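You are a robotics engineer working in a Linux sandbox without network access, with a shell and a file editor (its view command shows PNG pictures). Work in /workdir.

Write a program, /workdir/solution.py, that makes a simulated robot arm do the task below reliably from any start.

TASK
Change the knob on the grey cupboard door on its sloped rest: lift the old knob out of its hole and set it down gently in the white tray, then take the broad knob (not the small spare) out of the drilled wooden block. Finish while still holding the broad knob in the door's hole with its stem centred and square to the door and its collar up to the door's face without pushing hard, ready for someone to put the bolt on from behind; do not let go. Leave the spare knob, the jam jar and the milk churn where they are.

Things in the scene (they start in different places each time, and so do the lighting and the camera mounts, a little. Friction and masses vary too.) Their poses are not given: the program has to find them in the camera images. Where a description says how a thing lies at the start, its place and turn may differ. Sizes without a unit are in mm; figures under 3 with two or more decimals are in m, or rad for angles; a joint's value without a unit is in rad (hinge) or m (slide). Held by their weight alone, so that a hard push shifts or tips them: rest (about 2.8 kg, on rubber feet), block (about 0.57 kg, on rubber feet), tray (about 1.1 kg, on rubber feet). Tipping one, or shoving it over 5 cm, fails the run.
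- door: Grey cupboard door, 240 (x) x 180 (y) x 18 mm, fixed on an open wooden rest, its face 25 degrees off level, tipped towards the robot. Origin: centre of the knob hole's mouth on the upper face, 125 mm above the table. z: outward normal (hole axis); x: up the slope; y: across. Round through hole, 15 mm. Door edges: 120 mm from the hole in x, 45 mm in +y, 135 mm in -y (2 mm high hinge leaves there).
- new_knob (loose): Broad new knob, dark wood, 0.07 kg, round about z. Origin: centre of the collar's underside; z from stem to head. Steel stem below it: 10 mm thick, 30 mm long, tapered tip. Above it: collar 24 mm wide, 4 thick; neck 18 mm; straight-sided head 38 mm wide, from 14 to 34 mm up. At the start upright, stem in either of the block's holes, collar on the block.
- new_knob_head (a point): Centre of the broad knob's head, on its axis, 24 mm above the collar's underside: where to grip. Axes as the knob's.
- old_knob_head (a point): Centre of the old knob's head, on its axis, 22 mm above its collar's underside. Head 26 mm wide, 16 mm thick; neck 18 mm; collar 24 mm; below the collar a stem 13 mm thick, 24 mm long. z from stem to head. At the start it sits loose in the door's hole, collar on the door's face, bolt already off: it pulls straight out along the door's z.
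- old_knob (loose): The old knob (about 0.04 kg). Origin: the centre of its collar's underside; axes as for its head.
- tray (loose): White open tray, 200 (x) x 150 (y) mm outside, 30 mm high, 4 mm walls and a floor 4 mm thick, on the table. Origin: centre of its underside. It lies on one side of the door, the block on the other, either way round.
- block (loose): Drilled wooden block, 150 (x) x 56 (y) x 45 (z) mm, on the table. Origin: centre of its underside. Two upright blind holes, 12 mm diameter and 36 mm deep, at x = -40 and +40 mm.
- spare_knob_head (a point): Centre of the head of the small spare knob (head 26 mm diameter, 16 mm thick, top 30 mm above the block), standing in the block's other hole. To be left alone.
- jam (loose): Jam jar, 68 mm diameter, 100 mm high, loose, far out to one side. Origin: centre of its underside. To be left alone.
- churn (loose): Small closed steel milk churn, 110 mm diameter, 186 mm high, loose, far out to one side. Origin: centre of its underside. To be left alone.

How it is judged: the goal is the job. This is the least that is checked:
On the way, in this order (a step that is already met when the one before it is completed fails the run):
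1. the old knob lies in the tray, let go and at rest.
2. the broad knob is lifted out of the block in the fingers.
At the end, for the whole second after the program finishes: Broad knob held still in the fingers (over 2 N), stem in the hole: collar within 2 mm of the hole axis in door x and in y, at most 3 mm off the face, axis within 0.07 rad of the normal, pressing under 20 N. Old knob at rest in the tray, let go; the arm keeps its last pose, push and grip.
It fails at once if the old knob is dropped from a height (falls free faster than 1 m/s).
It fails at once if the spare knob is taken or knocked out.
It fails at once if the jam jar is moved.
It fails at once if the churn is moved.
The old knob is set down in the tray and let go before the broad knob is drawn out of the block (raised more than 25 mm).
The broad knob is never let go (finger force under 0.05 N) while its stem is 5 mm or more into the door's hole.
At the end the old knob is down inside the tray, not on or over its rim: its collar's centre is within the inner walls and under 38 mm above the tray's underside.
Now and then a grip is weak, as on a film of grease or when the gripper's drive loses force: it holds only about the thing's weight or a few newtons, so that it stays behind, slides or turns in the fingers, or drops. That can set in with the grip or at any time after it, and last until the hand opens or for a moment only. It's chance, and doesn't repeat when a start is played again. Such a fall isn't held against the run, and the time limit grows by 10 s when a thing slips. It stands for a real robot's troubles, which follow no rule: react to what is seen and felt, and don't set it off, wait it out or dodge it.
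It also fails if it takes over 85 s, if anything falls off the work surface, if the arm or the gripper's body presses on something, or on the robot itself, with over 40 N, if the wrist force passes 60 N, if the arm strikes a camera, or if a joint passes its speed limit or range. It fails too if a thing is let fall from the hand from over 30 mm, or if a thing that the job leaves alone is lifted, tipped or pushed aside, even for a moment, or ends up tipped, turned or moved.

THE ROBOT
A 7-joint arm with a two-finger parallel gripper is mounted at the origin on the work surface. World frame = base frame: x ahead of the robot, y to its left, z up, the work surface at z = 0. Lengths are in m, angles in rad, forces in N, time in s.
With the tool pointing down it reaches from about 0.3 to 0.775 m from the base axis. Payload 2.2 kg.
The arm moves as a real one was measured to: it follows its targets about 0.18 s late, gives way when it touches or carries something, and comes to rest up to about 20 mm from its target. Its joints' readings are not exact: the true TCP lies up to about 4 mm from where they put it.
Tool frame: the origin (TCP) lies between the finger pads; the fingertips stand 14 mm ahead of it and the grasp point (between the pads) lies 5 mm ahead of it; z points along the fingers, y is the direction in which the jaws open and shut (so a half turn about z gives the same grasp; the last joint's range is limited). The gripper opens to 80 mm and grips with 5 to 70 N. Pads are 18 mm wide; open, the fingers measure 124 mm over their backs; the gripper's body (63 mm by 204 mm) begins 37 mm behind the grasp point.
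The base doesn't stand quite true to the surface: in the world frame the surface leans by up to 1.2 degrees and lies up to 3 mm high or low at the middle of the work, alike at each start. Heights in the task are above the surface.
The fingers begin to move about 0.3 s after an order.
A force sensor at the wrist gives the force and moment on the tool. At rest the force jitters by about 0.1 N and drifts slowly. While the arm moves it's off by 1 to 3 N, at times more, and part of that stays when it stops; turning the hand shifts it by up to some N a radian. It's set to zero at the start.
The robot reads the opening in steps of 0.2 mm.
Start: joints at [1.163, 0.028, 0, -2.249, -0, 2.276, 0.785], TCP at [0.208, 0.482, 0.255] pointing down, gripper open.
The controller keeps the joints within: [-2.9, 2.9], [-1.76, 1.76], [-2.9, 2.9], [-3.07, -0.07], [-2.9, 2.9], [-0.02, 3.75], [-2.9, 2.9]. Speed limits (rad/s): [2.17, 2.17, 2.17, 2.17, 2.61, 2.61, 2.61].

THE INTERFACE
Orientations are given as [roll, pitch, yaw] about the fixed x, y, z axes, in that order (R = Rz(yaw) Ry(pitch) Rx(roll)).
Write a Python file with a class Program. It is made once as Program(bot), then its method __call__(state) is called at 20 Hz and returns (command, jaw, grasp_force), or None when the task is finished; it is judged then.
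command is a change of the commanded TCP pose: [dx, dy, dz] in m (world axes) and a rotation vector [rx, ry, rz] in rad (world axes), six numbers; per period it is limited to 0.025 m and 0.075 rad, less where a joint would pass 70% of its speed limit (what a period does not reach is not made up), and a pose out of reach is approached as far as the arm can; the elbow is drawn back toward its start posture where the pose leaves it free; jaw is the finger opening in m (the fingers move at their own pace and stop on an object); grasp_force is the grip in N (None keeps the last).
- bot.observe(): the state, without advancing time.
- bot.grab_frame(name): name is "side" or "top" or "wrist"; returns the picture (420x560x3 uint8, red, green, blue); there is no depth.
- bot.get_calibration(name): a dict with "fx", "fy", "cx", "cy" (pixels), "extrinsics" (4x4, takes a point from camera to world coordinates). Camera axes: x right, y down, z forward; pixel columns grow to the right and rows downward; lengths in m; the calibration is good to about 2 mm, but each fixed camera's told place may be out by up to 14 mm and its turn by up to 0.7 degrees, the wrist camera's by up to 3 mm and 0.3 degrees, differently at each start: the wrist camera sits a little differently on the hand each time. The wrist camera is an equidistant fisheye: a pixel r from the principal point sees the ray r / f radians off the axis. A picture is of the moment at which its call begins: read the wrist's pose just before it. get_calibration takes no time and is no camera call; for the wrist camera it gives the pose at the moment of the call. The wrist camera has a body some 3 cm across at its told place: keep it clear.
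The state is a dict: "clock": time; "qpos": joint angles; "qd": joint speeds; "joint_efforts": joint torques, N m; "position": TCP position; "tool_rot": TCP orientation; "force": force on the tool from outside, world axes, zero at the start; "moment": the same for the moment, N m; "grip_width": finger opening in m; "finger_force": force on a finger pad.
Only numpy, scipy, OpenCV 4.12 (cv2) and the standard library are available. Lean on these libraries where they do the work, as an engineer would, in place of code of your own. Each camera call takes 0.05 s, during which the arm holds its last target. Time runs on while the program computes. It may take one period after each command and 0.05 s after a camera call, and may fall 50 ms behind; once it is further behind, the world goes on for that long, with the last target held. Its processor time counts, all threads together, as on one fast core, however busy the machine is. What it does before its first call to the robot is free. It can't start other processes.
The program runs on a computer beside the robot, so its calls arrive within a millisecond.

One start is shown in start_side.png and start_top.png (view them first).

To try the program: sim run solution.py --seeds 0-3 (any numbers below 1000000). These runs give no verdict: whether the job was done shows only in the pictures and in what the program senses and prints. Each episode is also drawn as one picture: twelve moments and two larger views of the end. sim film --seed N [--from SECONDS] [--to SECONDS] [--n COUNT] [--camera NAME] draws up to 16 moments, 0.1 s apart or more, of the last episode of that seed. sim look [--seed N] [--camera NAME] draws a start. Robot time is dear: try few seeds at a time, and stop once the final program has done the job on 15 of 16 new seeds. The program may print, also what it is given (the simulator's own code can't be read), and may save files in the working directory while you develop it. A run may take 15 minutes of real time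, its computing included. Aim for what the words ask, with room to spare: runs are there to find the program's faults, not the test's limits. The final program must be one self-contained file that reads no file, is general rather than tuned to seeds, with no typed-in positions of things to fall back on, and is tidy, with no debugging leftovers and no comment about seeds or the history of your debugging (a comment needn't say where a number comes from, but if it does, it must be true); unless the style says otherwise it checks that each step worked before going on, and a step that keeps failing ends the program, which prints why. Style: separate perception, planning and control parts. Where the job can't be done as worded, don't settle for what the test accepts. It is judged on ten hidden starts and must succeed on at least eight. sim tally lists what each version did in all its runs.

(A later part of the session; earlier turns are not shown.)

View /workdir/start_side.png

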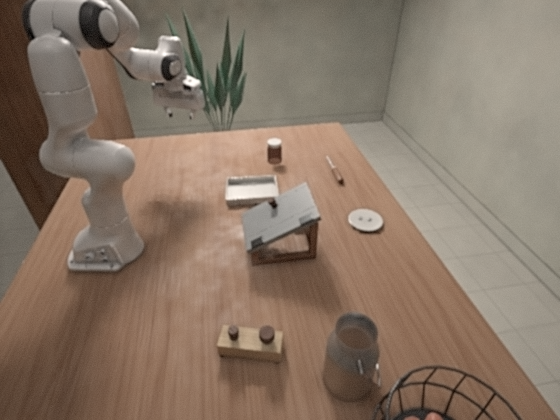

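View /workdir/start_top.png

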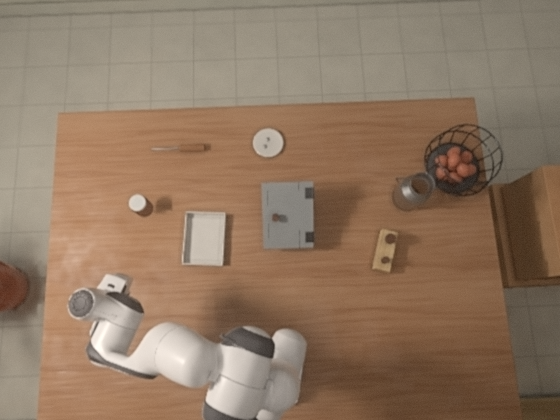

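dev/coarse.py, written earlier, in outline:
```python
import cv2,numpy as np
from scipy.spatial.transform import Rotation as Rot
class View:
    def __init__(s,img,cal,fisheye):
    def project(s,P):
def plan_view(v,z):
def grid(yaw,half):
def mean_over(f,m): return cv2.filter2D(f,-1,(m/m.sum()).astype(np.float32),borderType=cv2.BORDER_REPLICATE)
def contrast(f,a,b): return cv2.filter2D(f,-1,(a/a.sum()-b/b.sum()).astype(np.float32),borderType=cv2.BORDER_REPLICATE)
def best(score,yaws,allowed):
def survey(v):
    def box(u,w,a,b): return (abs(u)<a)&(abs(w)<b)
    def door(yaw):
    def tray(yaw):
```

```bash
cd /workdir; cat > dev/probe1.py <<'E'
import sys; sys.path.insert(0,'/workdir/dev')
import numpy as np, pickle, cv2
from coarse import *
cv2.setNumThreads(0)
class Program:
    def __init__(s,bot):
        s.bot=bot; s.log=[]; s.pics=[]; s.jaw=0.08; s.g=s.run(); s.st=bot.observe()
    def pose(s): return np.array(s.st['position']),Rot.from_euler('xyz',s.st['tool_rot'])
    def snap(s,tag,n='wrist'):
        st=s.bot.observe(); c=s.bot.get_calibration(n); im=s.bot.grab_frame(n); s.pics.append((tag,st,c,im)); return View(im,c,n=='wrist')
    def move(s,p,R,T,hold=1.0,ki=0):
        p0,R0=s.ref; rv=(R*R0.inv()).as_rotvec(); n=int(T*20); a0=0
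        for i in range(1,n+1):
            u=i/n; a=u*u*(3-2*u); s.ref=(p0+a*(p-p0),Rot.from_rotvec(a*rv)*R0)
            yield np.r_[(p-p0)*(a-a0),rv*(a-a0)]; a0=a
        for i in range(int(hold*20)):
            q,Q=s.pose()
            yield np.r_[p-q,(R*Q.inv()).as_rotvec()]*ki*0.05*(i>4)
    def run(s):
        d,t,b,j,c=survey(s.snap('top','top')); s.snap('side','side'); print(d,t,b,j,c)
        s.ref=s.pose(); s.snap('start')
        down=lambda y,tilt=0:Rot.from_euler('z',y)*Rot.from_euler('y',-tilt)*Rot.from_euler('x',np.pi)
        hole=np.array([d[0]-0.045*np.sin(d[2])-0.004,d[1]+0.045*np.cos(d[2]),0.125]); R=down(d[2],np.radians(25)); n=-R.apply([0,0,1])
        yield from s.move(np.array([t[0]-.02,t[1],0.27]),down(0.3),1.2,0.8); s.snap('tray')
        yield from s.move(hole+0.15*n,R,1.5,1.0); s.snap('door150')
        yield from s.move(hole+0.15*n,R,0.05,1.5,2.5); s.snap('door150b')
        yield from s.move(hole+0.07*n,R,0.8,1.5,2.5); s.snap('door70')
        for dp in ([0.002,0,0],[0,0.002,0],[-0.002,0,0],[0,-0.002,0],[0,0,0.002]):
            yield from s.move(s.ref[0]+dp,R,0.1,0.6,0); s.snap('step')
        for dp in ([0.002,0,0],[0,0.002,0]):
            yield from s.move(s.ref[0]+dp,R,0.1,1.5,2.5); s.snap('stepi')
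        for w in (0.038,0.0,0.06):
            s.jaw=w; yield from s.move(s.ref[0],R,0.05,1.0); s.snap(f'jaw{w}')
        yield from s.move(hole+0.15*n,R,0.6,0)
        yield from s.move(np.array([b[0]-.02,b[1],0.26]),down(0),1.3,1.0,2.5); s.snap('block260')
        yield from s.move(np.array([b[0]-.02,b[1],0.19]),down(0),0.7,1.0,2.5); s.snap('block190')
        pickle.dump((s.log,s.pics),open('/workdir/data/probe1.pkl','wb'))
    def __call__(s,st):
        s.st=st
        try: c=next(s.g)
        except StopIteration: return None
        s.log.append((st,c,s.ref[0],s.ref[1].as_rotvec()))
        return c,s.jaw,20
E
sim run dev/probe1.py --seeds 1; python3 -c "
import pickle,cv2,numpy as np
log,pics=pickle.load(open('data/probe1.pkl','rb'))
I=[p[3][...,::-1] for p in pics if p[0] in ('tray','door150b','door70','jaw0.038','jaw0.0','jaw0.06','block260','block190','start')]
cv2.imwrite('ma.png',np.vstack([np.hstack(I[i:i+3]) for i in (0,3,6)]))
from scipy.spatial.transform import Rotation as R
np.set_printoptions(precision=1,suppress=True,linewidth=200)
cum=np.zeros(3)
for i,(st,c,p,r) in enumerate(log):
    cum+=c[:3]
    if i%2==0: print('%.2f'%st['clock'],p*1e3,(st['position']-p)*1e3,(R.from_euler('xyz',st['tool_rot'])*R.from_rotvec(r).inv()).as_rotvec()*1e3,(log[0][0]['position']+cum-p)*1e3,st['force'],round(st['grip_width']*1e3,1),round(st['finger_force'],1))
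"
```

View /workdir/ma.png

```text
seed 1: ran (25.57 s, 0.52 s of it while the program computed)
  peaks (forces smoothed over 0.04 s; joint_speed as a share of its limit): {'wrist_N': 1.56, 'joint_speed': 0.33}
  printed:
    [ 0.594      -0.03        0.26179939  0.65234059  0.42000937] [0.43       0.246      0.10471976 0.67842799 0.35666761] [ 0.542      -0.238       0.          0.93274212  0.18921071] [0.582     0.49      0.        0.9941237 0.591142 ] [ 0.602      -0.434       0.          0.62003672  0.30878508]
seed 1 drawn, picture: /workdir/pics/film_2_1.png
1 run
0.00 [209.  480.3 252.2] [-1.   1.2 -0.1] [-0.   0.   4.4] [0. 0. 0.] [0. 0. 0.] 80.6 0.0
0.77 [216.7 471.3 252.9] [-8.7 10.1 -0.8] [-0.1  0.2 37.1] [0. 0. 0.] [0.  0.1 0. ] 80.6 0.0
0.87 [230.6 455.1 254.1] [-22.   26.   -2.1] [-0.6  0.5 95.4] [0. 0. 0.] [-0.8  0.6  0.1] 80.6 0.0
0.97 [249.5 433.  255.8] [-35.8  44.5  -5. ] [ -3.6   2.  159.3] [0. 0. 0.] [-0.9  1.4  0. ] 80.6 0.0
1.07 [271.9 407.  257.8] [-45.5  60.3  -9.1] [ -9.2   5.3 208.8] [ 0. -0.  0.] [-2.1  1.1 -0.2] 80.1 0.0
1.17 [296.4 378.4 259.9] [-50.2  70.8 -11.9] [-13.1   9.2 242.3] [0. 0. 0.] [-2.1  0.4 -1.5] 79.9 0.0
1.27 [321.6 349.  262.2] [-50.7  75.6 -12.6] [-12.8  12.8 259.7] [0. 0. 0.] [-0.5  1.1  0.1] 79.9 0.0
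1.37 [346.1 320.5 264.3] [-48.5  75.2 -11.7] [ -9.1  14.5 262.7] [ 0. -0.  0.] [0.  0.6 1.2] 79.9 0.0
1.47 [368.5 294.4 266.3] [-44.3  70.1 -10.2] [ -5.3  12.8 252.5] [0. 0. 0.] [-0.5  0.3 -1. ] 79.9 0.0
1.57 [387.4 272.4 268. ] [-38.3  61.1  -8.7] [ -1.6  10.1 228.9] [0. 0. 0.] [-1.7 -0.3 -0.4] 79.9 0.0
1.67 [401.3 256.1 269.2] [-30.1  48.9  -7.5] [  2.    7.3 191.5] [0. 0. 0.] [-3.1 -0.1 -0.2] 79.9 0.0
1.77 [409.  247.2 269.9] [-19.2  33.5  -6.4] [  5.1   5.1 140.2] [0. 0. 0.] [-2.9 -1.   0.2] 79.9 0.0
1.87 [410. 246. 270.] [-7.1 15.6 -6.2] [ 6.9  5.3 79.6] [0. 0. 0.] [-2.2 -1.4  2.1] 79.9 0.0
1.97 [410. 246. 270.] [ 0.3  3.7 -6.3] [ 7.4  5.7 39.4] [0. 0. 0.] [-2.3 -0.9  0.1] 79.9 0.0
2.07 [410. 246. 270.] [ 2.6 -0.2 -6.3] [ 7.4  5.6 22.6] [0. 0. 0.] [-2.8 -1.1 -0.1] 79.9 0.0
2.17 [410. 246. 270.] [ 2.3  0.3 -6.3] [ 7.2  5.5 17.4] [0. 0. 0.] [-3.  -0.5 -0.6] 79.9 0.0
2.27 [410. 246. 270.] [ 1.4  1.9 -6.2] [ 6.7  5.1 16.5] [0. 0. 0.] [-2.9 -0.4 -0. ] 79.9 0.0
2.37 [410. 246. 270.] [ 0.9  2.7 -6.1] [ 6.   4.5 16.7] [0. 0. 0.] [-3.  -0.3 -0.3] 79.9 0.0
2.47 [410. 246. 270.] [ 0.9  2.8 -6. ] [ 5.4  3.9 16.6] [0. 0. 0.] [-3.2 -0.4 -0.3] 79.9 0.0
2.57 [410. 246. 270.] [ 1.1  2.4 -5.9] [ 4.8  3.3 15.9] [0. 0. 0.] [-3.2 -0.3 -0.4] 79.9 0.0
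2.67 [410.3 245.2 270. ] [ 1.   3.  -5.8] [ 3.8  4.1 15.5] [0. 0. 0.] [-3.2 -0.3 -0.2] 79.9 0.0
2.82 [413.  239.  269.7] [-1.5  8.9 -5.5] [-0.  13.7 16.1] [-0.  0.  0.] [-3.4 -0.3 -0.3] 79.9 0.0
2.92 [417.9 227.6 269.3] [-6.1 19.8 -5. ] [-6.1 32.7 16.5] [0. 0. 0.] [-3.7 -0.  -0.3] 79.9 0.0
3.02 [424.8 211.7 268.8] [-10.7  32.6  -4.3] [-13.3  57.3  11.4] [0. 0. 0.] [-3.6  0.2 -0.1] 79.9 0.0
3.12 [433.1 192.2 268. ] [-13.   44.4  -3.5] [-20.4  75.4   1.5] [-0.  0.  0.] [-2.8  0.1  0.2] 79.9 0.0
3.22 [442.6 170.1 267.2] [-14.4  53.7  -3.3] [-26.5  87.7  -6.9] [0. 0. 0.] [-2.9  0.7 -0.5] 79.9 0.0
3.32 [452.9 146.3 266.4] [-15.3  59.4  -3.4] [-29.6  97.  -10. ] [0. 0. 0.] [-3.9  0.2 -0.6] 79.9 0.0
3.42 [463.6 121.5 265.5] [-15.6  61.6  -3.3] [-30.  103.  -11.6] [-0.  0.  0.] [-2.6  0.1  0.5] 79.9 0.0
3.52 [474.2  96.8 264.6] [-15.6  61.2  -2.9] [-28.4 105.3 -12.6] [-0.  0.  0.] [-5.4 -0.4 -0.1] 79.9 0.0
3.62 [484.5  72.9 263.7] [-15.4  59.   -2.5] [-26.3 103.8 -12.8] [-0.  0.  0.] [-3.4 -1.  -1.6] 79.9 0.0
3.72 [494.   50.8 262.9] [-14.9  54.6  -2.3] [-28.7  97.3 -11.3] [-0.  0.  0.] [-3.7 -0.6 -0.6] 79.9 0.0
3.82 [502.3  31.4 262.2] [-14.4  48.6  -1.7] [-32.   87.4  -9.4] [0. 0. 0.] [-3.3 -0.7 -1.2] 79.9 0.0
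3.92 [509.2  15.5 261.6] [-14.2  41.8  -0.3] [-26.2  75.8  -8.4] [0. 0. 0.] [-5.1 -0.6 -2.1] 79.9 0.0
4.02 [514.1   4.  261.2] [-13.3  33.5   1.6] [-16.2  60.8  -7.5] [ 0. -0.  0.] [-4.7 -0.8 -1.4] 79.9 0.0
4.12 [516.8  -2.1 261. ] [-10.8  23.2   2.8] [-6.3 42.5 -7.5] [ 0. -0.  0.] [-3.7 -1.5 -0.4] 79.9 0.0
4.22 [517.1  -2.9 260.9] [-7.4 11.6  2.5] [ 1.1 22.9 -8.5] [ 0. -0.  0.] [-4.3 -1.9 -1.2] 79.9 0.0
4.32 [517.1  -2.9 260.9] [-5.5  4.4  1.2] [ 4.  11.6 -8.9] [ 0. -0.  0.] [-4.1 -1.5 -1.3] 79.9 0.0
4.42 [517.1  -2.9 260.9] [-4.9  2.2  0. ] [ 3.9  8.4 -8.9] [ 0. -0.  0.] [-4.6 -0.9 -1.3] 79.9 0.0
4.52 [517.1  -2.9 260.9] [-4.7  2.1 -0.5] [ 4.1  7.9 -8.9] [ 0. -0.  0.] [-4.5 -0.8 -1.4] 79.9 0.0
4.62 [517.1  -2.9 260.9] [-4.7  2.4 -0.4] [ 4.6  7.5 -8.6] [ 0. -0.  0.] [-4.7 -0.7 -1.3] 79.9 0.0
4.72 [517.1  -2.9 260.9] [-4.7  2.6 -0.1] [ 4.9  6.8 -8.6] [ 0. -0.  0.] [-4.7 -0.7 -1.3] 79.9 0.0
4.82 [517.1  -2.9 260.9] [-4.7  2.6  0.1] [ 4.9  6.2 -8.6] [ 0. -0.  0.] [-4.6 -0.5 -1.2] 79.9 0.0
4.92 [517.1  -2.9 260.9] [-4.7  2.5  0.2] [ 4.8  5.8 -8.7] [ 0. -0.  0.] [-4.6 -0.7 -1.2] 79.9 0.0
5.02 [517.1  -2.9 260.9] [-4.7  2.4  0.2] [ 4.7  5.6 -8.8] [ 0. -0.  0.] [-4.7 -0.8 -1. ] 79.9 0.0
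5.12 [517.1  -2.9 260.9] [-4.7  2.4  0.2] [ 4.5  5.5 -8.9] [ 0. -0.  0.] [-4.6 -0.7 -1. ] 79.9 0.0
5.22 [517.1  -2.9 260.9] [-4.7  2.4  0.1] [ 4.3  5.4 -8.9] [ 0. -0.  0.] [-4.6 -0.6 -1. ] 79.9 0.0
5.37 [517.1  -2.9 260.9] [-4.7  2.4  0.1] [ 4.1  5.3 -9. ] [ 0. -0.  0.] [-4.6 -0.6 -0.9] 79.9 0.0
5.47 [517.1  -2.9 260.9] [-4.8  2.5  0.1] [ 4.   5.2 -9. ] [ 0. -0.  0.] [-4.7 -0.6 -0.9] 79.9 0.0
5.57 [517.1  -2.9 260.9] [-4.8  2.5  0.1] [ 3.9  5.  -9.1] [ 0.6 -0.3 -0. ] [-4.6 -0.6 -0.8] 79.9 0.0
5.67 [517.1  -2.9 260.9] [-4.8  2.5  0.1] [ 3.8  4.8 -9.1] [ 1.8 -0.9 -0. ] [-4.7 -0.7 -0.9] 79.9 0.0
5.77 [517.1  -2.9 260.9] [-4.8  2.3 -0. ] [ 3.8  4.6 -7.9] [ 3.  -1.5 -0. ] [-4.7 -0.6 -0.9] 79.9 0.0
5.87 [517.1  -2.9 260.9] [-4.9  1.9 -0.4] [ 3.6  4.5 -5.9] [ 4.2 -2.   0. ] [-4.5 -0.8 -1. ] 79.9 0.0
5.97 [517.1  -2.9 260.9] [-4.9  1.3 -0.7] [ 3.1  4.  -3.8] [ 5.4 -2.4  0.2] [-5.1 -0.6 -1. ] 79.9 0.0
6.07 [517.1  -2.9 260.9] [-4.4  0.7 -0.9] [ 2.3  3.  -2.2] [ 6.6 -2.6  0.4] [-4.6 -0.8 -0.8] 79.9 0.0
6.17 [517.1  -2.9 260.9] [-3.5  0.2 -0.8] [ 1.4  2.  -1. ] [ 7.5 -2.6  0.6] [-4.8 -0.8 -1.2] 79.9 0.0
6.27 [517.1  -2.9 260.9] [-2.4 -0.  -0.5] [ 0.5  0.9 -0.2] [ 8.2 -2.7  0.8] [-5.  -0.5 -0.9] 79.9 0.0
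6.37 [517.1  -2.9 260.9] [-1.3 -0.1 -0.3] [-0.4 -0.1  0.1] [ 8.6 -2.6  0.8] [-5.  -0.6 -1.4] 79.9 0.0
6.47 [517.1  -2.9 260.9] [-0.4 -0.1 -0.2] [-1.1 -0.7  0.2] [ 8.7 -2.6  0.9] [-4.8 -0.6 -1.3] 79.9 0.0
6.57 [517.1  -2.9 260.9] [ 0.2 -0.1 -0.2] [-1.5 -1.   0.1] [ 8.7 -2.6  1. ] [-4.5 -0.4 -1.3] 79.9 0.0
6.67 [517.1  -2.9 260.9] [ 0.6 -0.1 -0.2] [-1.8 -1.2 -0. ] [ 8.6 -2.6  1. ] [-4.5 -0.6 -0.9] 79.9 0.0
6.77 [517.1  -2.9 260.9] [ 0.8 -0.1 -0.2] [-1.8 -1.4 -0.2] [ 8.4 -2.5  1.1] [-4.5 -0.6 -1. ] 79.9 0.0
6.92 [518.5  -2.6 257.8] [-0.6 -0.5  3. ] [-1.7 -1.8 -0.5] [ 8.4 -2.5  1.1] [-4.6 -0.5 -1.2] 79.9 0.0
7.02 [522.2  -1.6 249.6] [-4.4 -1.5 11.2] [-1.3 -1.8 -0.6] [ 8.4 -2.5  1.1] [-4.4 -0.6 -0.8] 79.9 0.0
7.12 [527.5  -0.2 238. ] [-9.4 -2.5 21.4] [ 1.7 -1.4 -0.3] [ 8.4 -2.5  1.1] [-5.1 -0.3 -0.4] 79.9 0.0
7.22 [533.4   1.4 224.7] [-13.9  -3.6  30.3] [ 5.6 -3.1 -0.1] [ 8.4 -2.5  1.1] [-4.7 -0.7 -0.7] 79.9 0.0
7.32 [539.4   3.  211.4] [-16.8  -4.7  35.1] [ 8.2 -4.7 -0.4] [ 8.4 -2.5  1.1] [-5.1 -1.4 -0.4] 79.9 0.0
7.42 [544.7   4.4 199.8] [-17.4  -5.   34.8] [ 8.7 -4.8 -0.5] [ 8.4 -2.5  1.1] [-4.9 -1.1 -0.9] 79.9 0.0
7.52 [548.4   5.4 191.6] [-15.5  -3.8  29.4] [ 6.7 -3.6  0.1] [ 8.4 -2.5  1.1] [-4.9 -0.9 -0.5] 79.9 0.0
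7.62 [549.8   5.8 188.4] [-11.1  -1.7  19. ] [ 2.7 -1.   1.1] [ 8.4 -2.5  1.1] [-4.9 -0.8 -2. ] 79.9 0.0
7.72 [549.8   5.8 188.4] [-5.9 -0.1  7.6] [-2.   2.8  1.7] [ 8.4 -2.5  1.1] [-4.1 -0.6 -1.1] 79.9 0.0
7.82 [549.8   5.8 188.4] [-2.2  0.4  0.2] [-5.9  6.7  1.8] [ 8.4 -2.5  1.1] [-4.7 -0.5 -0.8] 79.9 0.0
7.92 [549.8   5.8 188.4] [-0.   0.1 -2.6] [-6.8  8.5  0.9] [ 8.4 -2.5  1.4] [-4.5 -1.  -1.3] 79.9 0.0
8.02 [549.8   5.8 188.4] [ 1.  -0.3 -2.2] [-5.3  7.2 -0.4] [ 8.2 -2.5  2. ] [-4.2 -0.8 -0.7] 79.9 0.0
8.12 [549.8   5.8 188.4] [ 1.7 -0.6 -1.7] [-3.6  5.6 -1.3] [ 7.8 -2.4  2.4] [-4.3 -0.7 -0.8] 79.9 0.0
8.22 [549.8   5.8 188.4] [ 2.1 -0.7 -1.4] [-2.7  4.2 -1.4] [ 7.3 -2.2  2.8] [-4.3 -0.5 -1. ] 79.9 0.0
8.32 [549.8   5.8 188.4] [ 2.3 -0.6 -1.3] [-2.   3.  -1.2] [ 6.7 -2.   3.1] [-4.6 -0.8 -0.9] 79.9 0.0
8.42 [549.8   5.8 188.4] [ 2.5 -0.4 -1.2] [-1.3  1.9 -0.8] [ 6.1 -1.9  3.4] [-4.5 -0.7 -0.7] 79.9 0.0
8.52 [549.8   5.8 188.4] [ 2.6 -0.1 -1.1] [-0.5  0.9 -0.7] [ 5.5 -1.9  3.7] [-4.7 -0.7 -0.8] 79.9 0.0
8.62 [549.8   5.8 188.4] [ 2.7  0.1 -1.1] [ 0.3  0.1 -0.7] [ 4.8 -1.9  4. ] [-4.6 -0.6 -1. ] 79.9 0.0
8.72 [549.8   5.8 188.4] [ 2.8  0.2 -1. ] [ 1.2 -0.5 -0.9] [ 4.1 -1.9  4.2] [-4.7 -0.7 -1. ] 79.9 0.0
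8.82 [549.8   5.8 188.4] [ 2.9  0.3 -1. ] [ 2.1 -0.9 -1.2] [ 3.4 -2.   4.5] [-4.7 -0.8 -0.8] 79.9 0.0
8.92 [549.8   5.8 188.4] [ 2.9  0.3 -1. ] [ 2.9 -1.3 -1.4] [ 2.7 -2.   4.7] [-4.9 -0.7 -0.9] 79.9 0.0
9.02 [549.8   5.8 188.4] [ 3.   0.3 -1. ] [ 3.7 -1.6 -1.7] [ 1.9 -2.1  5. ] [-4.7 -0.7 -1. ] 79.9 0.0
9.12 [549.8   5.8 188.4] [ 3.   0.3 -0.9] [ 4.4 -1.9 -2. ] [ 1.2 -2.2  5.2] [-4.7 -0.8 -0.9] 79.9 0.0
9.27 [551.8   5.8 188.4] [ 1.1  0.3 -0.9] [ 5.3 -2.2 -2.4] [ 1.2 -2.2  5.2] [-4.6 -0.7 -0.9] 79.9 0.0
9.37 [551.8   5.8 188.4] [ 1.1  0.3 -0.9] [ 5.8 -2.4 -2.6] [ 1.2 -2.2  5.2] [-4.6 -0.8 -0.9] 79.9 0.0
9.47 [551.8   5.8 188.4] [ 1.2  0.3 -0.9] [ 6.2 -2.5 -2.5] [ 1.2 -2.2  5.2] [-4.6 -0.7 -0.9] 79.9 0.0
9.57 [551.8   5.8 188.4] [ 1.2  0.4 -0.9] [ 6.2 -2.8 -1.7] [ 1.2 -2.2  5.2] [-4.6 -0.7 -0.9] 79.9 0.0
9.67 [551.8   5.8 188.4] [ 1.3  0.3 -0.8] [ 5.9 -3.  -0.7] [ 1.2 -2.2  5.2] [-4.5 -0.7 -0.9] 79.9 0.0
9.77 [551.8   5.8 188.4] [ 1.4  0.2 -0.8] [ 5.7 -3.2  0.3] [ 1.2 -2.2  5.2] [-4.6 -0.7 -0.6] 79.9 0.0
9.87 [551.8   5.8 188.4] [ 1.4  0.1 -0.7] [ 5.4 -3.4  1.3] [ 1.2 -2.2  5.2] [-4.6 -0.8 -0.9] 79.9 0.0
10.02 [551.8   7.8 188.4] [ 1.5 -2.  -0.7] [ 5.1 -3.7  2.9] [ 1.2 -2.2  5.2] [-4.7 -0.6 -1.1] 79.9 0.0
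10.12 [551.8   7.8 188.4] [ 1.6 -1.9 -0.6] [ 4.5 -3.9  4.3] [ 1.2 -2.2  5.2] [-4.7 -1.  -0.9] 79.9 0.0
10.22 [551.8   7.8 188.4] [ 1.7 -1.1 -0.5] [ 3.4 -4.5  7.6] [ 1.2 -2.2  5.2] [-4.2 -1.1 -0.9] 79.9 0.0
10.32 [551.8   7.8 188.4] [ 1.9 -0.3 -0.4] [ 2.8 -5.2 10.1] [ 1.2 -2.2  5.2] [-4.2 -1.  -1.1] 79.9 0.0
10.42 [551.8   7.8 188.4] [ 1.9 -0.1 -0.3] [ 2.5 -5.5 11.6] [ 1.2 -2.2  5.2] [-4.3 -0.8 -1.1] 79.9 0.0
10.52 [551.8   7.8 188.4] [ 2.  -0.2 -0.3] [ 2.2 -5.7 12.5] [ 1.2 -2.2  5.2] [-4.2 -0.9 -1. ] 79.9 0.0
10.62 [551.8   7.8 188.4] [ 2.1 -0.4 -0.2] [ 2.  -5.8 13.2] [ 1.2 -2.2  5.2] [-4.1 -0.7 -1.1] 79.9 0.0
10.77 [549.8   7.8 188.4] [ 4.1 -0.5 -0.2] [ 1.7 -6.  14.4] [ 1.2 -2.2  5.2] [-4.3 -0.9 -1.1] 79.9 0.0
10.87 [549.8   7.8 188.4] [ 4.2 -0.6 -0.1] [ 1.8 -6.1 14.5] [ 1.2 -2.2  5.2] [-4.3 -0.8 -1. ] 79.9 0.0
10.97 [549.8   7.8 188.4] [ 4.2 -0.4 -0.1] [ 2.3 -6.4 14.6] [ 1.2 -2.2  5.2] [-4.2 -0.8 -1. ] 79.9 0.0
11.07 [549.8   7.8 188.4] [ 4.2 -0.4 -0.1] [ 2.8 -6.6 14.5] [ 1.2 -2.2  5.2] [-4.2 -0.8 -1.1] 79.9 0.0
11.17 [549.8   7.8 188.4] [ 4.3 -0.3 -0. ] [ 3.1 -6.8 14.7] [ 1.2 -2.2  5.2] [-4.  -0.9 -1.2] 79.9 0.0
11.27 [549.8   7.8 188.4] [ 4.3 -0.3  0. ] [ 3.1 -7.  15.2] [ 1.2 -2.2  5.2] [-4.1 -0.8 -1.3] 79.9 0.0
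11.37 [549.8   7.8 188.4] [ 4.4 -0.4  0.1] [ 2.9 -7.1 15.8] [ 1.2 -2.2  5.2] [-4.1 -0.8 -1.1] 79.9 0.0
11.52 [549.8   5.8 188.4] [4.4 1.6 0.1] [ 2.7 -7.3 16.7] [ 1.2 -2.2  5.2] [-4.1 -1.  -1.1] 79.9 0.0
11.62 [549.8   5.8 188.4] [4.4 1.4 0.1] [ 2.9 -7.4 16.5] [ 1.2 -2.2  5.2] [-4.3 -0.8 -1.3] 79.9 0.0
11.72 [549.8   5.8 188.4] [4.5 0.6 0.1] [ 3.4 -7.4 14.9] [ 1.2 -2.2  5.2] [-4.2 -1.2 -1.2] 79.9 0.0
11.82 [549.8   5.8 188.4] [ 4.5 -0.2  0.1] [ 3.7 -7.4 13.5] [ 1.2 -2.2  5.2] [-4.3 -0.9 -1.4] 79.9 0.0
11.92 [549.8   5.8 188.4] [ 4.5 -0.5  0.2] [ 3.7 -7.4 13.4] [ 1.2 -2.2  5.2] [-4.4 -1.  -1.3] 79.9 0.0
12.02 [549.8   5.8 188.4] [ 4.5 -0.5  0.2] [ 3.8 -7.5 13.9] [ 1.2 -2.2  5.2] [-4.1 -1.1 -1.3] 79.9 0.0
12.12 [549.8   5.8 188.4] [ 4.5 -0.4  0.2] [ 3.8 -7.5 14.6] [ 1.2 -2.2  5.2] [-4.3 -1.  -1.3] 79.9 0.0
12.27 [549.8   5.8 190.4] [ 4.6 -0.3 -1.8] [ 3.7 -7.6 15.5] [ 1.2 -2.2  5.2] [-4.3 -1.  -1.4] 79.9 0.0
12.37 [549.8   5.8 190.4] [ 4.6 -0.4 -1.7] [ 2.9 -7.7 16.8] [ 1.2 -2.2  5.2] [-4.4 -1.1 -1.3] 79.9 0.0
12.47 [549.8   5.8 190.4] [ 4.8 -0.6 -1.4] [ 0.8 -8.3 19.4] [ 1.2 -2.2  5.2] [-4.4 -0.9 -0.9] 79.9 0.0
12.57 [549.8   5.8 190.4] [ 4.9 -0.8 -1. ] [-0.  -9.  20.4] [ 1.2 -2.2  5.2] [-4.4 -0.8 -0.8] 79.9 0.0
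12.67 [549.8   5.8 190.4] [ 5.  -0.9 -0.8] [-0.3 -9.4 21. ] [ 1.2 -2.2  5.2] [-4.5 -0.7 -0.7] 79.9 0.0
12.77 [549.8   5.8 190.4] [ 5.  -0.9 -0.8] [-0.4 -9.5 21.5] [ 1.2 -2.2  5.2] [-4.6 -0.8 -0.7] 79.9 0.0
12.87 [549.8   5.8 190.4] [ 5.  -0.8 -0.7] [-0.4 -9.5 21.9] [ 1.2 -2.2  5.2] [-4.5 -0.7 -0.9] 79.9 0.0
13.02 [551.8   5.8 190.4] [ 3.1 -0.9 -0.7] [-0.5 -9.6 22.5] [ 1.2 -2.2  5.2] [-4.5 -0.8 -0.8] 79.9 0.0
13.12 [551.8   5.8 190.4] [ 3.1 -0.9 -0.7] [-1.  -9.6 23.2] [ 1.2 -2.2  5.2] [-4.4 -0.6 -0.8] 79.9 0.0
13.22 [551.8   5.8 190.4] [ 3.2 -1.  -0.6] [-1.8 -9.5 23.6] [ 1.2 -2.2  5.2] [-4.4 -0.9 -0.7] 79.9 0.0
13.32 [551.8   5.8 190.4] [ 3.3 -1.  -0.6] [-2.  -9.4 23.7] [ 0.7 -2.1  5.3] [-4.5 -0.7 -0.8] 79.9 0.0
13.42 [551.8   5.8 190.4] [ 3.3 -1.  -0.6] [-2.  -9.4 23.7] [-0.1 -1.8  5.4] [-4.5 -0.8 -0.8] 79.9 0.0
13.52 [551.8   5.8 190.4] [ 3.4 -0.9 -0.4] [-1.8 -8.8 21.3] [-0.9 -1.6  5.6] [-4.5 -0.7 -0.7] 79.9 0.0
13.62 [551.8   5.8 190.4] [ 3.7 -0.4 -0.3] [-1.1 -7.6 16.8] [-1.8 -1.4  5.6] [-4.5 -0.9 -1.1] 79.9 0.0
13.72 [551.8   5.8 190.4] [ 3.7  0.1 -0.2] [-0.2 -6.  11.8] [-2.8 -1.4  5.7] [-4.5 -0.7 -1.2] 79.9 0.0
13.82 [551.8   5.8 190.4] [ 3.3  0.5 -0.3] [ 0.6 -4.1  7.4] [-3.6 -1.5  5.8] [-4.  -0.8 -1.5] 79.9 0.0
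13.92 [551.8   5.8 190.4] [ 2.6  0.7 -0.4] [ 1.1 -2.3  4. ] [-4.3 -1.7  5.9] [-4.5 -0.5 -1.3] 79.9 0.0
14.02 [551.8   5.8 190.4] [ 1.7  0.9 -0.4] [ 1.4 -1.1  1.6] [-4.8 -1.9  6. ] [-4.3 -0.8 -1.5] 79.9 0.0
14.12 [551.8   5.8 190.4] [ 0.9  1.  -0.2] [ 1.4 -0.3  0.1] [-5.1 -2.1  6. ] [-4.2 -0.7 -1.3] 79.9 0.0
14.22 [551.8   5.8 190.4] [ 0.2  1.  -0. ] [ 1.3  0.1 -0.6] [-5.2 -2.4  6.1] [-4.2 -0.6 -1.2] 79.9 0.0
14.32 [551.8   5.8 190.4] [-0.2  0.8  0.1] [ 1.   0.2 -0.9] [-5.1 -2.6  6. ] [-4.5 -0.6 -1.2] 79.9 0.0
14.42 [551.8   5.8 190.4] [-0.5  0.5  0.2] [ 0.6  0.2 -1.1] [-5.  -2.7  6. ] [-4.6 -0.6 -1.3] 79.9 0.0
14.52 [551.8   5.8 190.4] [-0.6  0.1  0.3] [ 0.3  0.3 -1.3] [-4.9 -2.8  5.9] [-4.6 -0.5 -1.3] 79.9 0.0
14.67 [551.8   7.8 190.4] [-0.6 -2.4  0.3] [-0.1  0.3 -1.7] [-4.9 -2.8  5.9] [-4.4 -0.5 -1.2] 79.9 0.0
14.77 [551.8   7.8 190.4] [-0.5 -2.5  0.3] [-0.5  0.3 -1.4] [-4.9 -2.8  5.9] [-4.4 -0.4 -1.2] 79.9 0.0
14.87 [551.8   7.8 190.4] [-0.5 -2.2  0.3] [-1.   0.6 -1.4] [-4.9 -2.8  5.9] [-4.5 -0.5 -1.2] 79.9 0.0
14.97 [551.8   7.8 190.4] [-0.5 -2.1  0.3] [-1.1  0.8 -1.6] [-4.8 -2.5  5.9] [-4.5 -0.4 -1.2] 79.9 0.0
15.07 [551.8   7.8 190.4] [-0.5 -2.1  0.3] [-1.2  0.9 -1.6] [-4.7 -2.   5.8] [-4.5 -0.4 -1.1] 79.9 0.0
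15.17 [551.8   7.8 190.4] [-0.5 -2.   0.3] [-1.2  0.9 -1.6] [-4.6 -1.5  5.7] [-4.6 -0.6 -1.2] 79.9 0.0
15.27 [551.8   7.8 190.4] [-0.5 -1.6  0.3] [-1.   0.9 -1.2] [-4.5 -1.   5.6] [-4.6 -0.3 -1.3] 79.9 0.0
15.37 [551.8   7.8 190.4] [-0.5 -1.   0.3] [-0.6  1.  -0.6] [-4.4 -0.7  5.6] [-4.3 -0.8 -1.2] 79.9 0.0
15.47 [551.8   7.8 190.4] [-0.5 -0.4  0.3] [-0.2  1.   0.1] [-4.2 -0.6  5.5] [-4.4 -0.8 -1.2] 79.9 0.0
15.57 [551.8   7.8 190.4] [-0.5  0.1  0.3] [0.1 1.1 0.6] [-4.1 -0.6  5.4] [-4.4 -0.7 -1.4] 79.9 0.0
15.67 [551.8   7.8 190.4] [-0.5  0.4  0.3] [0.2 1.1 0.9] [-4.  -0.7  5.3] [-4.5 -0.8 -1.4] 79.9 0.0
15.77 [551.8   7.8 190.4] [-0.5  0.6  0.3] [0.4 1.1 1.1] [-3.9 -0.8  5.3] [-4.5 -0.7 -1.4] 79.9 0.0
15.87 [551.8   7.8 190.4] [-0.5  0.7  0.3] [0.4 1.1 1.1] [-3.7 -1.   5.2] [-4.6 -0.9 -1.4] 79.9 0.0
15.97 [551.8   7.8 190.4] [-0.5  0.7  0.3] [0.5 1.1 1.1] [-3.6 -1.1  5.1] [-4.7 -0.8 -1.3] 79.9 0.0
16.07 [551.8   7.8 190.4] [-0.5  0.5  0.3] [0.6 1.1 0.8] [-3.5 -1.3  5. ] [-4.8 -0.9 -1.4] 79.9 0.0
16.17 [551.8   7.8 190.4] [-0.5  0.3  0.4] [0.6 0.8 0.4] [-3.4 -1.4  4.9] [-4.6 -0.8 -1.2] 79.9 0.0
16.32 [551.8   7.8 190.4] [-0.4  0.1  0.4] [ 0.6  0.4 -0.1] [-3.4 -1.4  4.9] [-4.6 -0.7 -1.2] 79.9 0.0
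16.42 [551.8   7.8 190.4] [-0.4  0.   0.5] [ 0.6  0.3 -0.3] [-3.4 -1.4  4.9] [-4.6 -0.8 -1.3] 79.9 0.0
16.52 [551.8   7.8 190.4] [-0.4  0.   0.5] [ 0.7  0.2 -0.3] [-3.4 -1.4  4.9] [-4.8 -0.9 -1.3] 79.9 0.0
16.62 [551.8   7.8 190.4] [-0.3  0.1  0.5] [ 0.7  0.1 -0.3] [-3.4 -1.4  4.9] [-4.7 -0.8 -1.1] 77.9 0.0
16.72 [551.8   7.8 190.4] [-0.3  0.1  0.5] [ 0.8  0.1 -0.3] [-3.4 -1.4  4.9] [-4.7 -0.8 -1.2] 69.2 0.0
16.82 [551.8   7.8 190.4] [-0.3  0.1  0.5] [ 0.9  0.1 -0.3] [-3.4 -1.4  4.9] [-4.9 -0.9 -1.1] 59.2 0.0
16.92 [551.8   7.8 190.4] [-0.3  0.1  0.5] [ 1.   0.  -0.3] [-3.4 -1.4  4.9] [-4.7 -0.9 -1.1] 49.3 0.0
17.02 [551.8   7.8 190.4] [-0.3  0.1  0.5] [ 1.1 -0.  -0.3] [-3.4 -1.4  4.9] [-4.7 -0.9 -1.2] 40.4 0.0
17.12 [551.8   7.8 190.4] [-0.3  0.1  0.5] [ 1.1 -0.  -0.2] [-3.4 -1.4  4.9] [-4.7 -0.9 -1.2] 38.4 0.0
17.22 [551.8   7.8 190.4] [-0.3  0.1  0.6] [ 1.1 -0.  -0.2] [-3.4 -1.4  4.9] [-4.8 -0.9 -1.1] 38.1 0.0
17.32 [551.8   7.8 190.4] [-0.3  0.1  0.6] [ 1.1 -0.  -0.2] [-3.4 -1.4  4.9] [-4.8 -0.8 -1.1] 37.9 0.0
17.47 [551.8   7.8 190.4] [-0.3  0.1  0.6] [ 1.1 -0.1 -0.2] [-3.4 -1.4  4.9] [-4.8 -0.8 -1.2] 37.9 0.0
17.57 [551.8   7.8 190.4] [-0.3  0.1  0.6] [ 1.1 -0.1 -0.2] [-3.4 -1.4  4.9] [-4.8 -0.9 -1.1] 37.9 0.0
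17.67 [551.8   7.8 190.4] [-0.3  0.1  0.6] [ 1.2 -0.1 -0.2] [-3.4 -1.4  4.9] [-4.8 -0.8 -1.2] 37.9 0.0
17.77 [551.8   7.8 190.4] [-0.3  0.1  0.6] [ 1.2 -0.1 -0.2] [-3.4 -1.4  4.9] [-4.8 -0.9 -1.2] 31.8 0.0
17.87 [551.8   7.8 190.4] [-0.3  0.1  0.6] [ 1.2 -0.1 -0.2] [-3.4 -1.4  4.9] [-4.7 -0.7 -1.1] 22.2 0.0
17.97 [551.8   7.8 190.4] [-0.2  0.1  0.6] [ 1.2 -0.1 -0.2] [-3.4 -1.4  4.9] [-4.7 -0.7 -1.1] 12.3 0.0
18.07 [551.8   7.8 190.4] [-0.2  0.1  0.6] [ 1.2 -0.1 -0.2] [-3.4 -1.4  4.9] [-4.7 -0.7 -1.1] 3.0 0.0
18.17 [551.8   7.8 190.4] [-0.2  0.1  0.6] [ 1.3 -0.1 -0.2] [-3.4 -1.4  4.9] [-4.8 -0.8 -1.1] 0.5 0.0
18.27 [551.8   7.8 190.4] [-0.2  0.1  0.6] [ 1.3 -0.1 -0.2] [-3.4 -1.4  4.9] [-4.7 -0.8 -1.2] 0.5 0.0
18.37 [551.8   7.8 190.4] [-0.2  0.1  0.7] [ 1.3 -0.1 -0.2] [-3.4 -1.4  4.9] [-4.7 -0.8 -1. ] 0.5 0.0
18.52 [551.8   7.8 190.4] [-0.2  0.1  0.7] [ 1.3 -0.1 -0.2] [-3.4 -1.4  4.9] [-4.8 -0.8 -1.1] 0.5 0.0
18.62 [551.8   7.8 190.4] [-0.2  0.1  0.7] [ 1.3 -0.1 -0.2] [-3.4 -1.4  4.9] [-4.7 -0.7 -1.1] 0.5 0.0
18.72 [551.8   7.8 190.4] [-0.2  0.1  0.7] [ 1.3 -0.1 -0.1] [-3.4 -1.4  4.9] [-4.7 -0.8 -1.1] 0.5 0.0
18.82 [551.8   7.8 190.4] [-0.2  0.1  0.7] [ 1.4 -0.1 -0.2] [-3.4 -1.4  4.9] [-4.8 -0.9 -1.1] 2.7 0.0
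18.92 [551.8   7.8 190.4] [-0.2  0.1  0.7] [ 1.4 -0.2 -0.1] [-3.4 -1.4  4.9] [-4.8 -0.9 -1.1] 11.3 0.0
19.02 [551.8   7.8 190.4] [-0.2  0.1  0.7] [ 1.4 -0.2 -0.2] [-3.4 -1.4  4.9] [-4.7 -0.9 -1.2] 21.1 0.0
19.12 [551.8   7.8 190.4] [-0.2  0.1  0.7] [ 1.4 -0.2 -0.1] [-3.4 -1.4  4.9] [-4.8 -0.9 -1.2] 31.1 0.0
19.22 [551.8   7.8 190.4] [-0.2  0.1  0.7] [ 1.4 -0.2 -0.1] [-3.4 -1.4  4.9] [-4.7 -1.  -1.1] 41.1 0.0
19.32 [551.8   7.8 190.4] [-0.2  0.1  0.7] [ 1.4 -0.2 -0.1] [-3.4 -1.4  4.9] [-4.6 -0.9 -1.1] 51.1 0.0
19.42 [551.8   7.8 190.4] [-0.2  0.1  0.7] [ 1.4 -0.2 -0.1] [-3.4 -1.4  4.9] [-4.7 -0.9 -1.2] 58.6 0.0
19.52 [551.1   7.6 191.8] [ 0.5  0.3 -0.7] [ 1.4 -0.2 -0.1] [-3.4 -1.4  4.9] [-4.8 -1.  -1.1] 59.9 0.0
19.67 [546.4   6.1 201.5] [  5.2   1.8 -10.3] [ 1.4 -0.2 -0.1] [-3.4 -1.4  4.9] [-4.8 -0.9 -1.1] 59.9 0.0
19.77 [538.7   3.8 217. ] [ 12.9   4.  -25.3] [ 0.6 -0.7 -0.3] [-3.4 -1.4  4.9] [-4.4 -1.1 -1.8] 59.9 0.0
19.87 [530.2   1.1 234.4] [ 21.    5.9 -38.4] [-2.6 -6.4 -1.7] [-3.4 -1.4  4.9] [-3.9 -1.1 -2.4] 59.9 0.0
19.97 [522.5  -1.3 249.9] [ 26.    7.2 -43.4] [ -5.  -12.5  -2.3] [-3.4 -1.4  4.9] [-4.  -0.3 -2. ] 59.9 0.0
20.07 [517.8  -2.7 259.6] [ 25.4   6.8 -36.9] [ -3.9 -14.2  -1.4] [-3.4 -1.4  4.9] [-5.2 -0.9 -1.3] 59.9 0.0
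20.17 [517.1  -4.  260.9] [ 19.    5.5 -19.5] [ -1.4 -18.1   0.4] [-3.4 -1.4  4.9] [-4.4 -0.5 -0.2] 59.9 0.0
20.27 [517.3 -11.6 260.9] [11.5 11.  -3.7] [  2.2 -35.8   8.8] [-3.4 -1.4  4.9] [-3.7 -0.2 -0.3] 59.9 0.0
20.37 [517.6 -25.7 260.9] [ 5.4 23.1  4.6] [  5.2 -62.5  22.9] [-3.4 -1.4  4.9] [-4.9 -0.4 -0.1] 59.9 0.0
20.47 [518.  -44.9 260.8] [ 1.3 37.6  5.7] [  7.2 -86.4  39. ] [-3.4 -1.4  4.9] [-4.1 -0.  -1.2] 59.9 0.0
20.57 [518.5 -67.9 260.7] [-2.7 49.7  2.5] [   6.9 -104.    52.8] [-3.4 -1.4  4.9] [-4.5 -0.2 -1.3] 59.9 0.0
20.67 [519.  -93.6 260.6] [-7.3 57.9  0.2] [   6.6 -116.7   63.1] [-3.4 -1.4  4.9] [-5.2 -0.  -1.1] 59.9 0.0
20.77 [ 519.6 -120.5  260.5] [-10.9  62.8   1.2] [   7.5 -127.    69.9] [-3.4 -1.4  4.9] [-4.8 -0.3 -1.5] 59.9 0.0
20.87 [ 520.1 -147.4  260.4] [-13.3  64.8   3.9] [   8.6 -134.    73.2] [-3.4 -1.4  4.9] [-5.3 -1.4 -1.1] 59.9 0.0
20.97 [ 520.7 -173.   260.3] [-14.6  64.1   6.1] [   9.3 -135.9   73.1] [-3.4 -1.4  4.9] [-4.9 -0.9 -0.6] 59.9 0.0
21.07 [ 521.1 -196.1  260.2] [-15.2  60.7   7.1] [   9.5 -131.7   69.6] [-3.4 -1.4  4.9] [-4.8 -1.   0. ] 59.9 0.0
21.17 [ 521.5 -215.3  260.1] [-15.2  54.4   7.1] [   9.2 -121.2   62.6] [-3.4 -1.4  4.9] [-4.6 -0.7 -1.2] 59.9 0.0
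21.27 [ 521.8 -229.3  260. ] [-14.5  44.9   6.4] [   8.1 -104.6   52.2] [-3.4 -1.4  4.9] [-4.4  0.2 -0.9] 59.9 0.0
21.37 [ 522. -237.  260.] [-13.4  32.1   5.3] [  6.3 -82.1  38.3] [-3.4 -1.4  4.9] [-4.4 -1.3 -0.1] 59.9 0.0
21.47 [ 522. -238.  260.] [-11.7  17.3   4. ] [  3.8 -55.7  22.1] [-3.4 -1.4  4.9] [-4.4 -1.2  0.2] 59.9 0.0
21.57 [ 522. -238.  260.] [-9.7  7.2  2.7] [  2.3 -38.3  11.1] [-3.4 -1.4  4.9] [-4.3 -1.5  0. ] 59.9 0.0
21.67 [ 522. -238.  260.] [-7.7  3.3  1.6] [  1.7 -31.1   6.4] [-3.4 -1.4  4.9] [-4.3 -0.6  0.1] 59.9 0.0
21.77 [ 522. -238.  260.] [-6.6  2.6  1. ] [  1.2 -28.4   4.8] [-1.7 -2.1  4.7] [-4.3 -0.2 -0. ] 59.9 0.0
21.87 [ 522. -238.  260.] [-6.5  2.4  1.2] [  0.7 -26.4   4. ] [-0.1 -2.7  4.4] [-4.6 -0.1  0.1] 59.9 0.0
21.97 [ 522. -238.  260.] [-6.4  2.3  1.9] [  0.2 -21.8   3. ] [ 1.6 -3.2  4. ] [-4.9 -0.1 -0.3] 59.9 0.0
22.07 [ 522. -238.  260.] [-5.4  2.1  2.4] [ -0.2 -16.2   2.1] [ 3.  -3.8  3.4] [-4.  -0.1 -0. ] 59.9 0.0
22.17 [ 522. -238.  260.] [-3.8  1.9  2.4] [ -0.5 -10.8   1.5] [ 4.1 -4.3  2.8] [-4.2  0.2 -0. ] 59.9 0.0
22.27 [ 522. -238.  260.] [-2.1  1.7  1.8] [-0.8 -6.1  1.1] [ 4.7 -4.7  2.3] [-3.8 -0.1  0.1] 59.9 0.0
22.37 [ 522. -238.  260.] [-0.5  1.4  0.8] [-0.8 -2.4  0.9] [ 4.9 -5.1  2. ] [-4.5  0.   0.2] 59.9 0.0
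22.47 [ 522. -238.  259.] [0.6 0.8 0.8] [-0.7  0.2  0.6] [ 4.9 -5.2  2. ] [-4.3 -0.2  0.3] 59.9 0.0
22.62 [ 522.  -238.   251.7] [ 1.4 -0.2  7.2] [-0.4  2.1 -0. ] [ 4.9 -5.2  2. ] [-4.4  0.   0.4] 59.9 0.0
22.72 [ 522.  -238.   239.6] [ 1.3 -0.4 18.6] [ 0.1  3.3 -0.4] [ 4.9 -5.2  2. ] [-4.3 -0.2  0.6] 59.9 0.0
22.82 [ 522. -238.  225.] [ 0.9 -0.4 30. ] [ 2.3  8.3 -0.7] [ 4.9 -5.2  2. ] [-4.1 -0.2  1. ] 59.9 0.0
22.92 [ 522.  -238.   210.4] [ 0.8 -0.5 37.4] [ 4.9 16.  -1.1] [ 4.9 -5.2  2. ] [-4.   0.2  1. ] 59.9 0.0
23.02 [ 522.  -238.   198.3] [ 2.3 -1.5 37.7] [ 4.6 18.9 -1.3] [ 4.9 -5.2  2. ] [-3.9  0.4  0.7] 59.9 0.0
23.12 [ 522. -238.  191.] [ 3.4 -2.2 29.6] [ 3.6 21.3 -1.2] [ 4.9 -5.2  2. ] [-4.6 -0.1 -1. ] 59.9 0.0
23.22 [ 522. -238.  190.] [ 3.8 -2.6 15.3] [ 3.1 24.4 -1. ] [ 4.9 -5.2  2. ] [-3.  -0.5 -0.4] 59.9 0.0
23.32 [ 522. -238.  190.] [ 4.  -2.7  3.9] [ 3.4 27.8 -0.9] [ 4.9 -5.2  2. ] [-4.6 -0.2 -0.4] 59.9 0.0
23.42 [ 522. -238.  190.] [ 4.2 -2.8 -1.3] [ 4.1 30.  -0.8] [ 4.9 -5.2  2. ] [-4.  -0.  -0.7] 59.9 0.0
23.52 [ 522. -238.  190.] [ 4.3 -2.7 -1.8] [ 4.4 29.7 -1. ] [ 3.8 -4.5  2.5] [-4.   0.   0.2] 59.9 0.0
23.62 [ 522. -238.  190.] [ 4.7 -2.8 -1.7] [ 4.1 28.1 -1.1] [ 2.7 -3.8  2.9] [-4.1 -0.  -0. ] 59.9 0.0
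23.72 [ 522. -238.  190.] [ 5.6 -3.2 -1.3] [ 2.6 23.4 -1.1] [ 1.3 -3.1  3.3] [-4.2 -0.2  0.1] 59.9 0.0
23.82 [ 522. -238.  190.] [ 6.3 -3.6 -1.4] [ 0.5 17.7 -1.3] [-0.2 -2.2  3.6] [-4.  -0.5  0.3] 59.9 0.0
23.92 [ 522. -238.  190.] [ 6.2 -3.6 -2. ] [-1.1 12.7 -1.4] [-1.8 -1.3  4.1] [-4.1 -0.4 -0.1] 59.9 0.0
24.02 [ 522. -238.  190.] [ 5.2 -3.1 -2.4] [-2.2  8.8 -1.5] [-3.2 -0.5  4.6] [-4.1  0.2 -0.2] 59.9 0.0
24.12 [ 522. -238.  190.] [ 3.8 -2.3 -2.3] [-2.7  5.7 -1.6] [-4.2  0.2  5.2] [-4.2 -0.2 -0.3] 59.9 0.0
```

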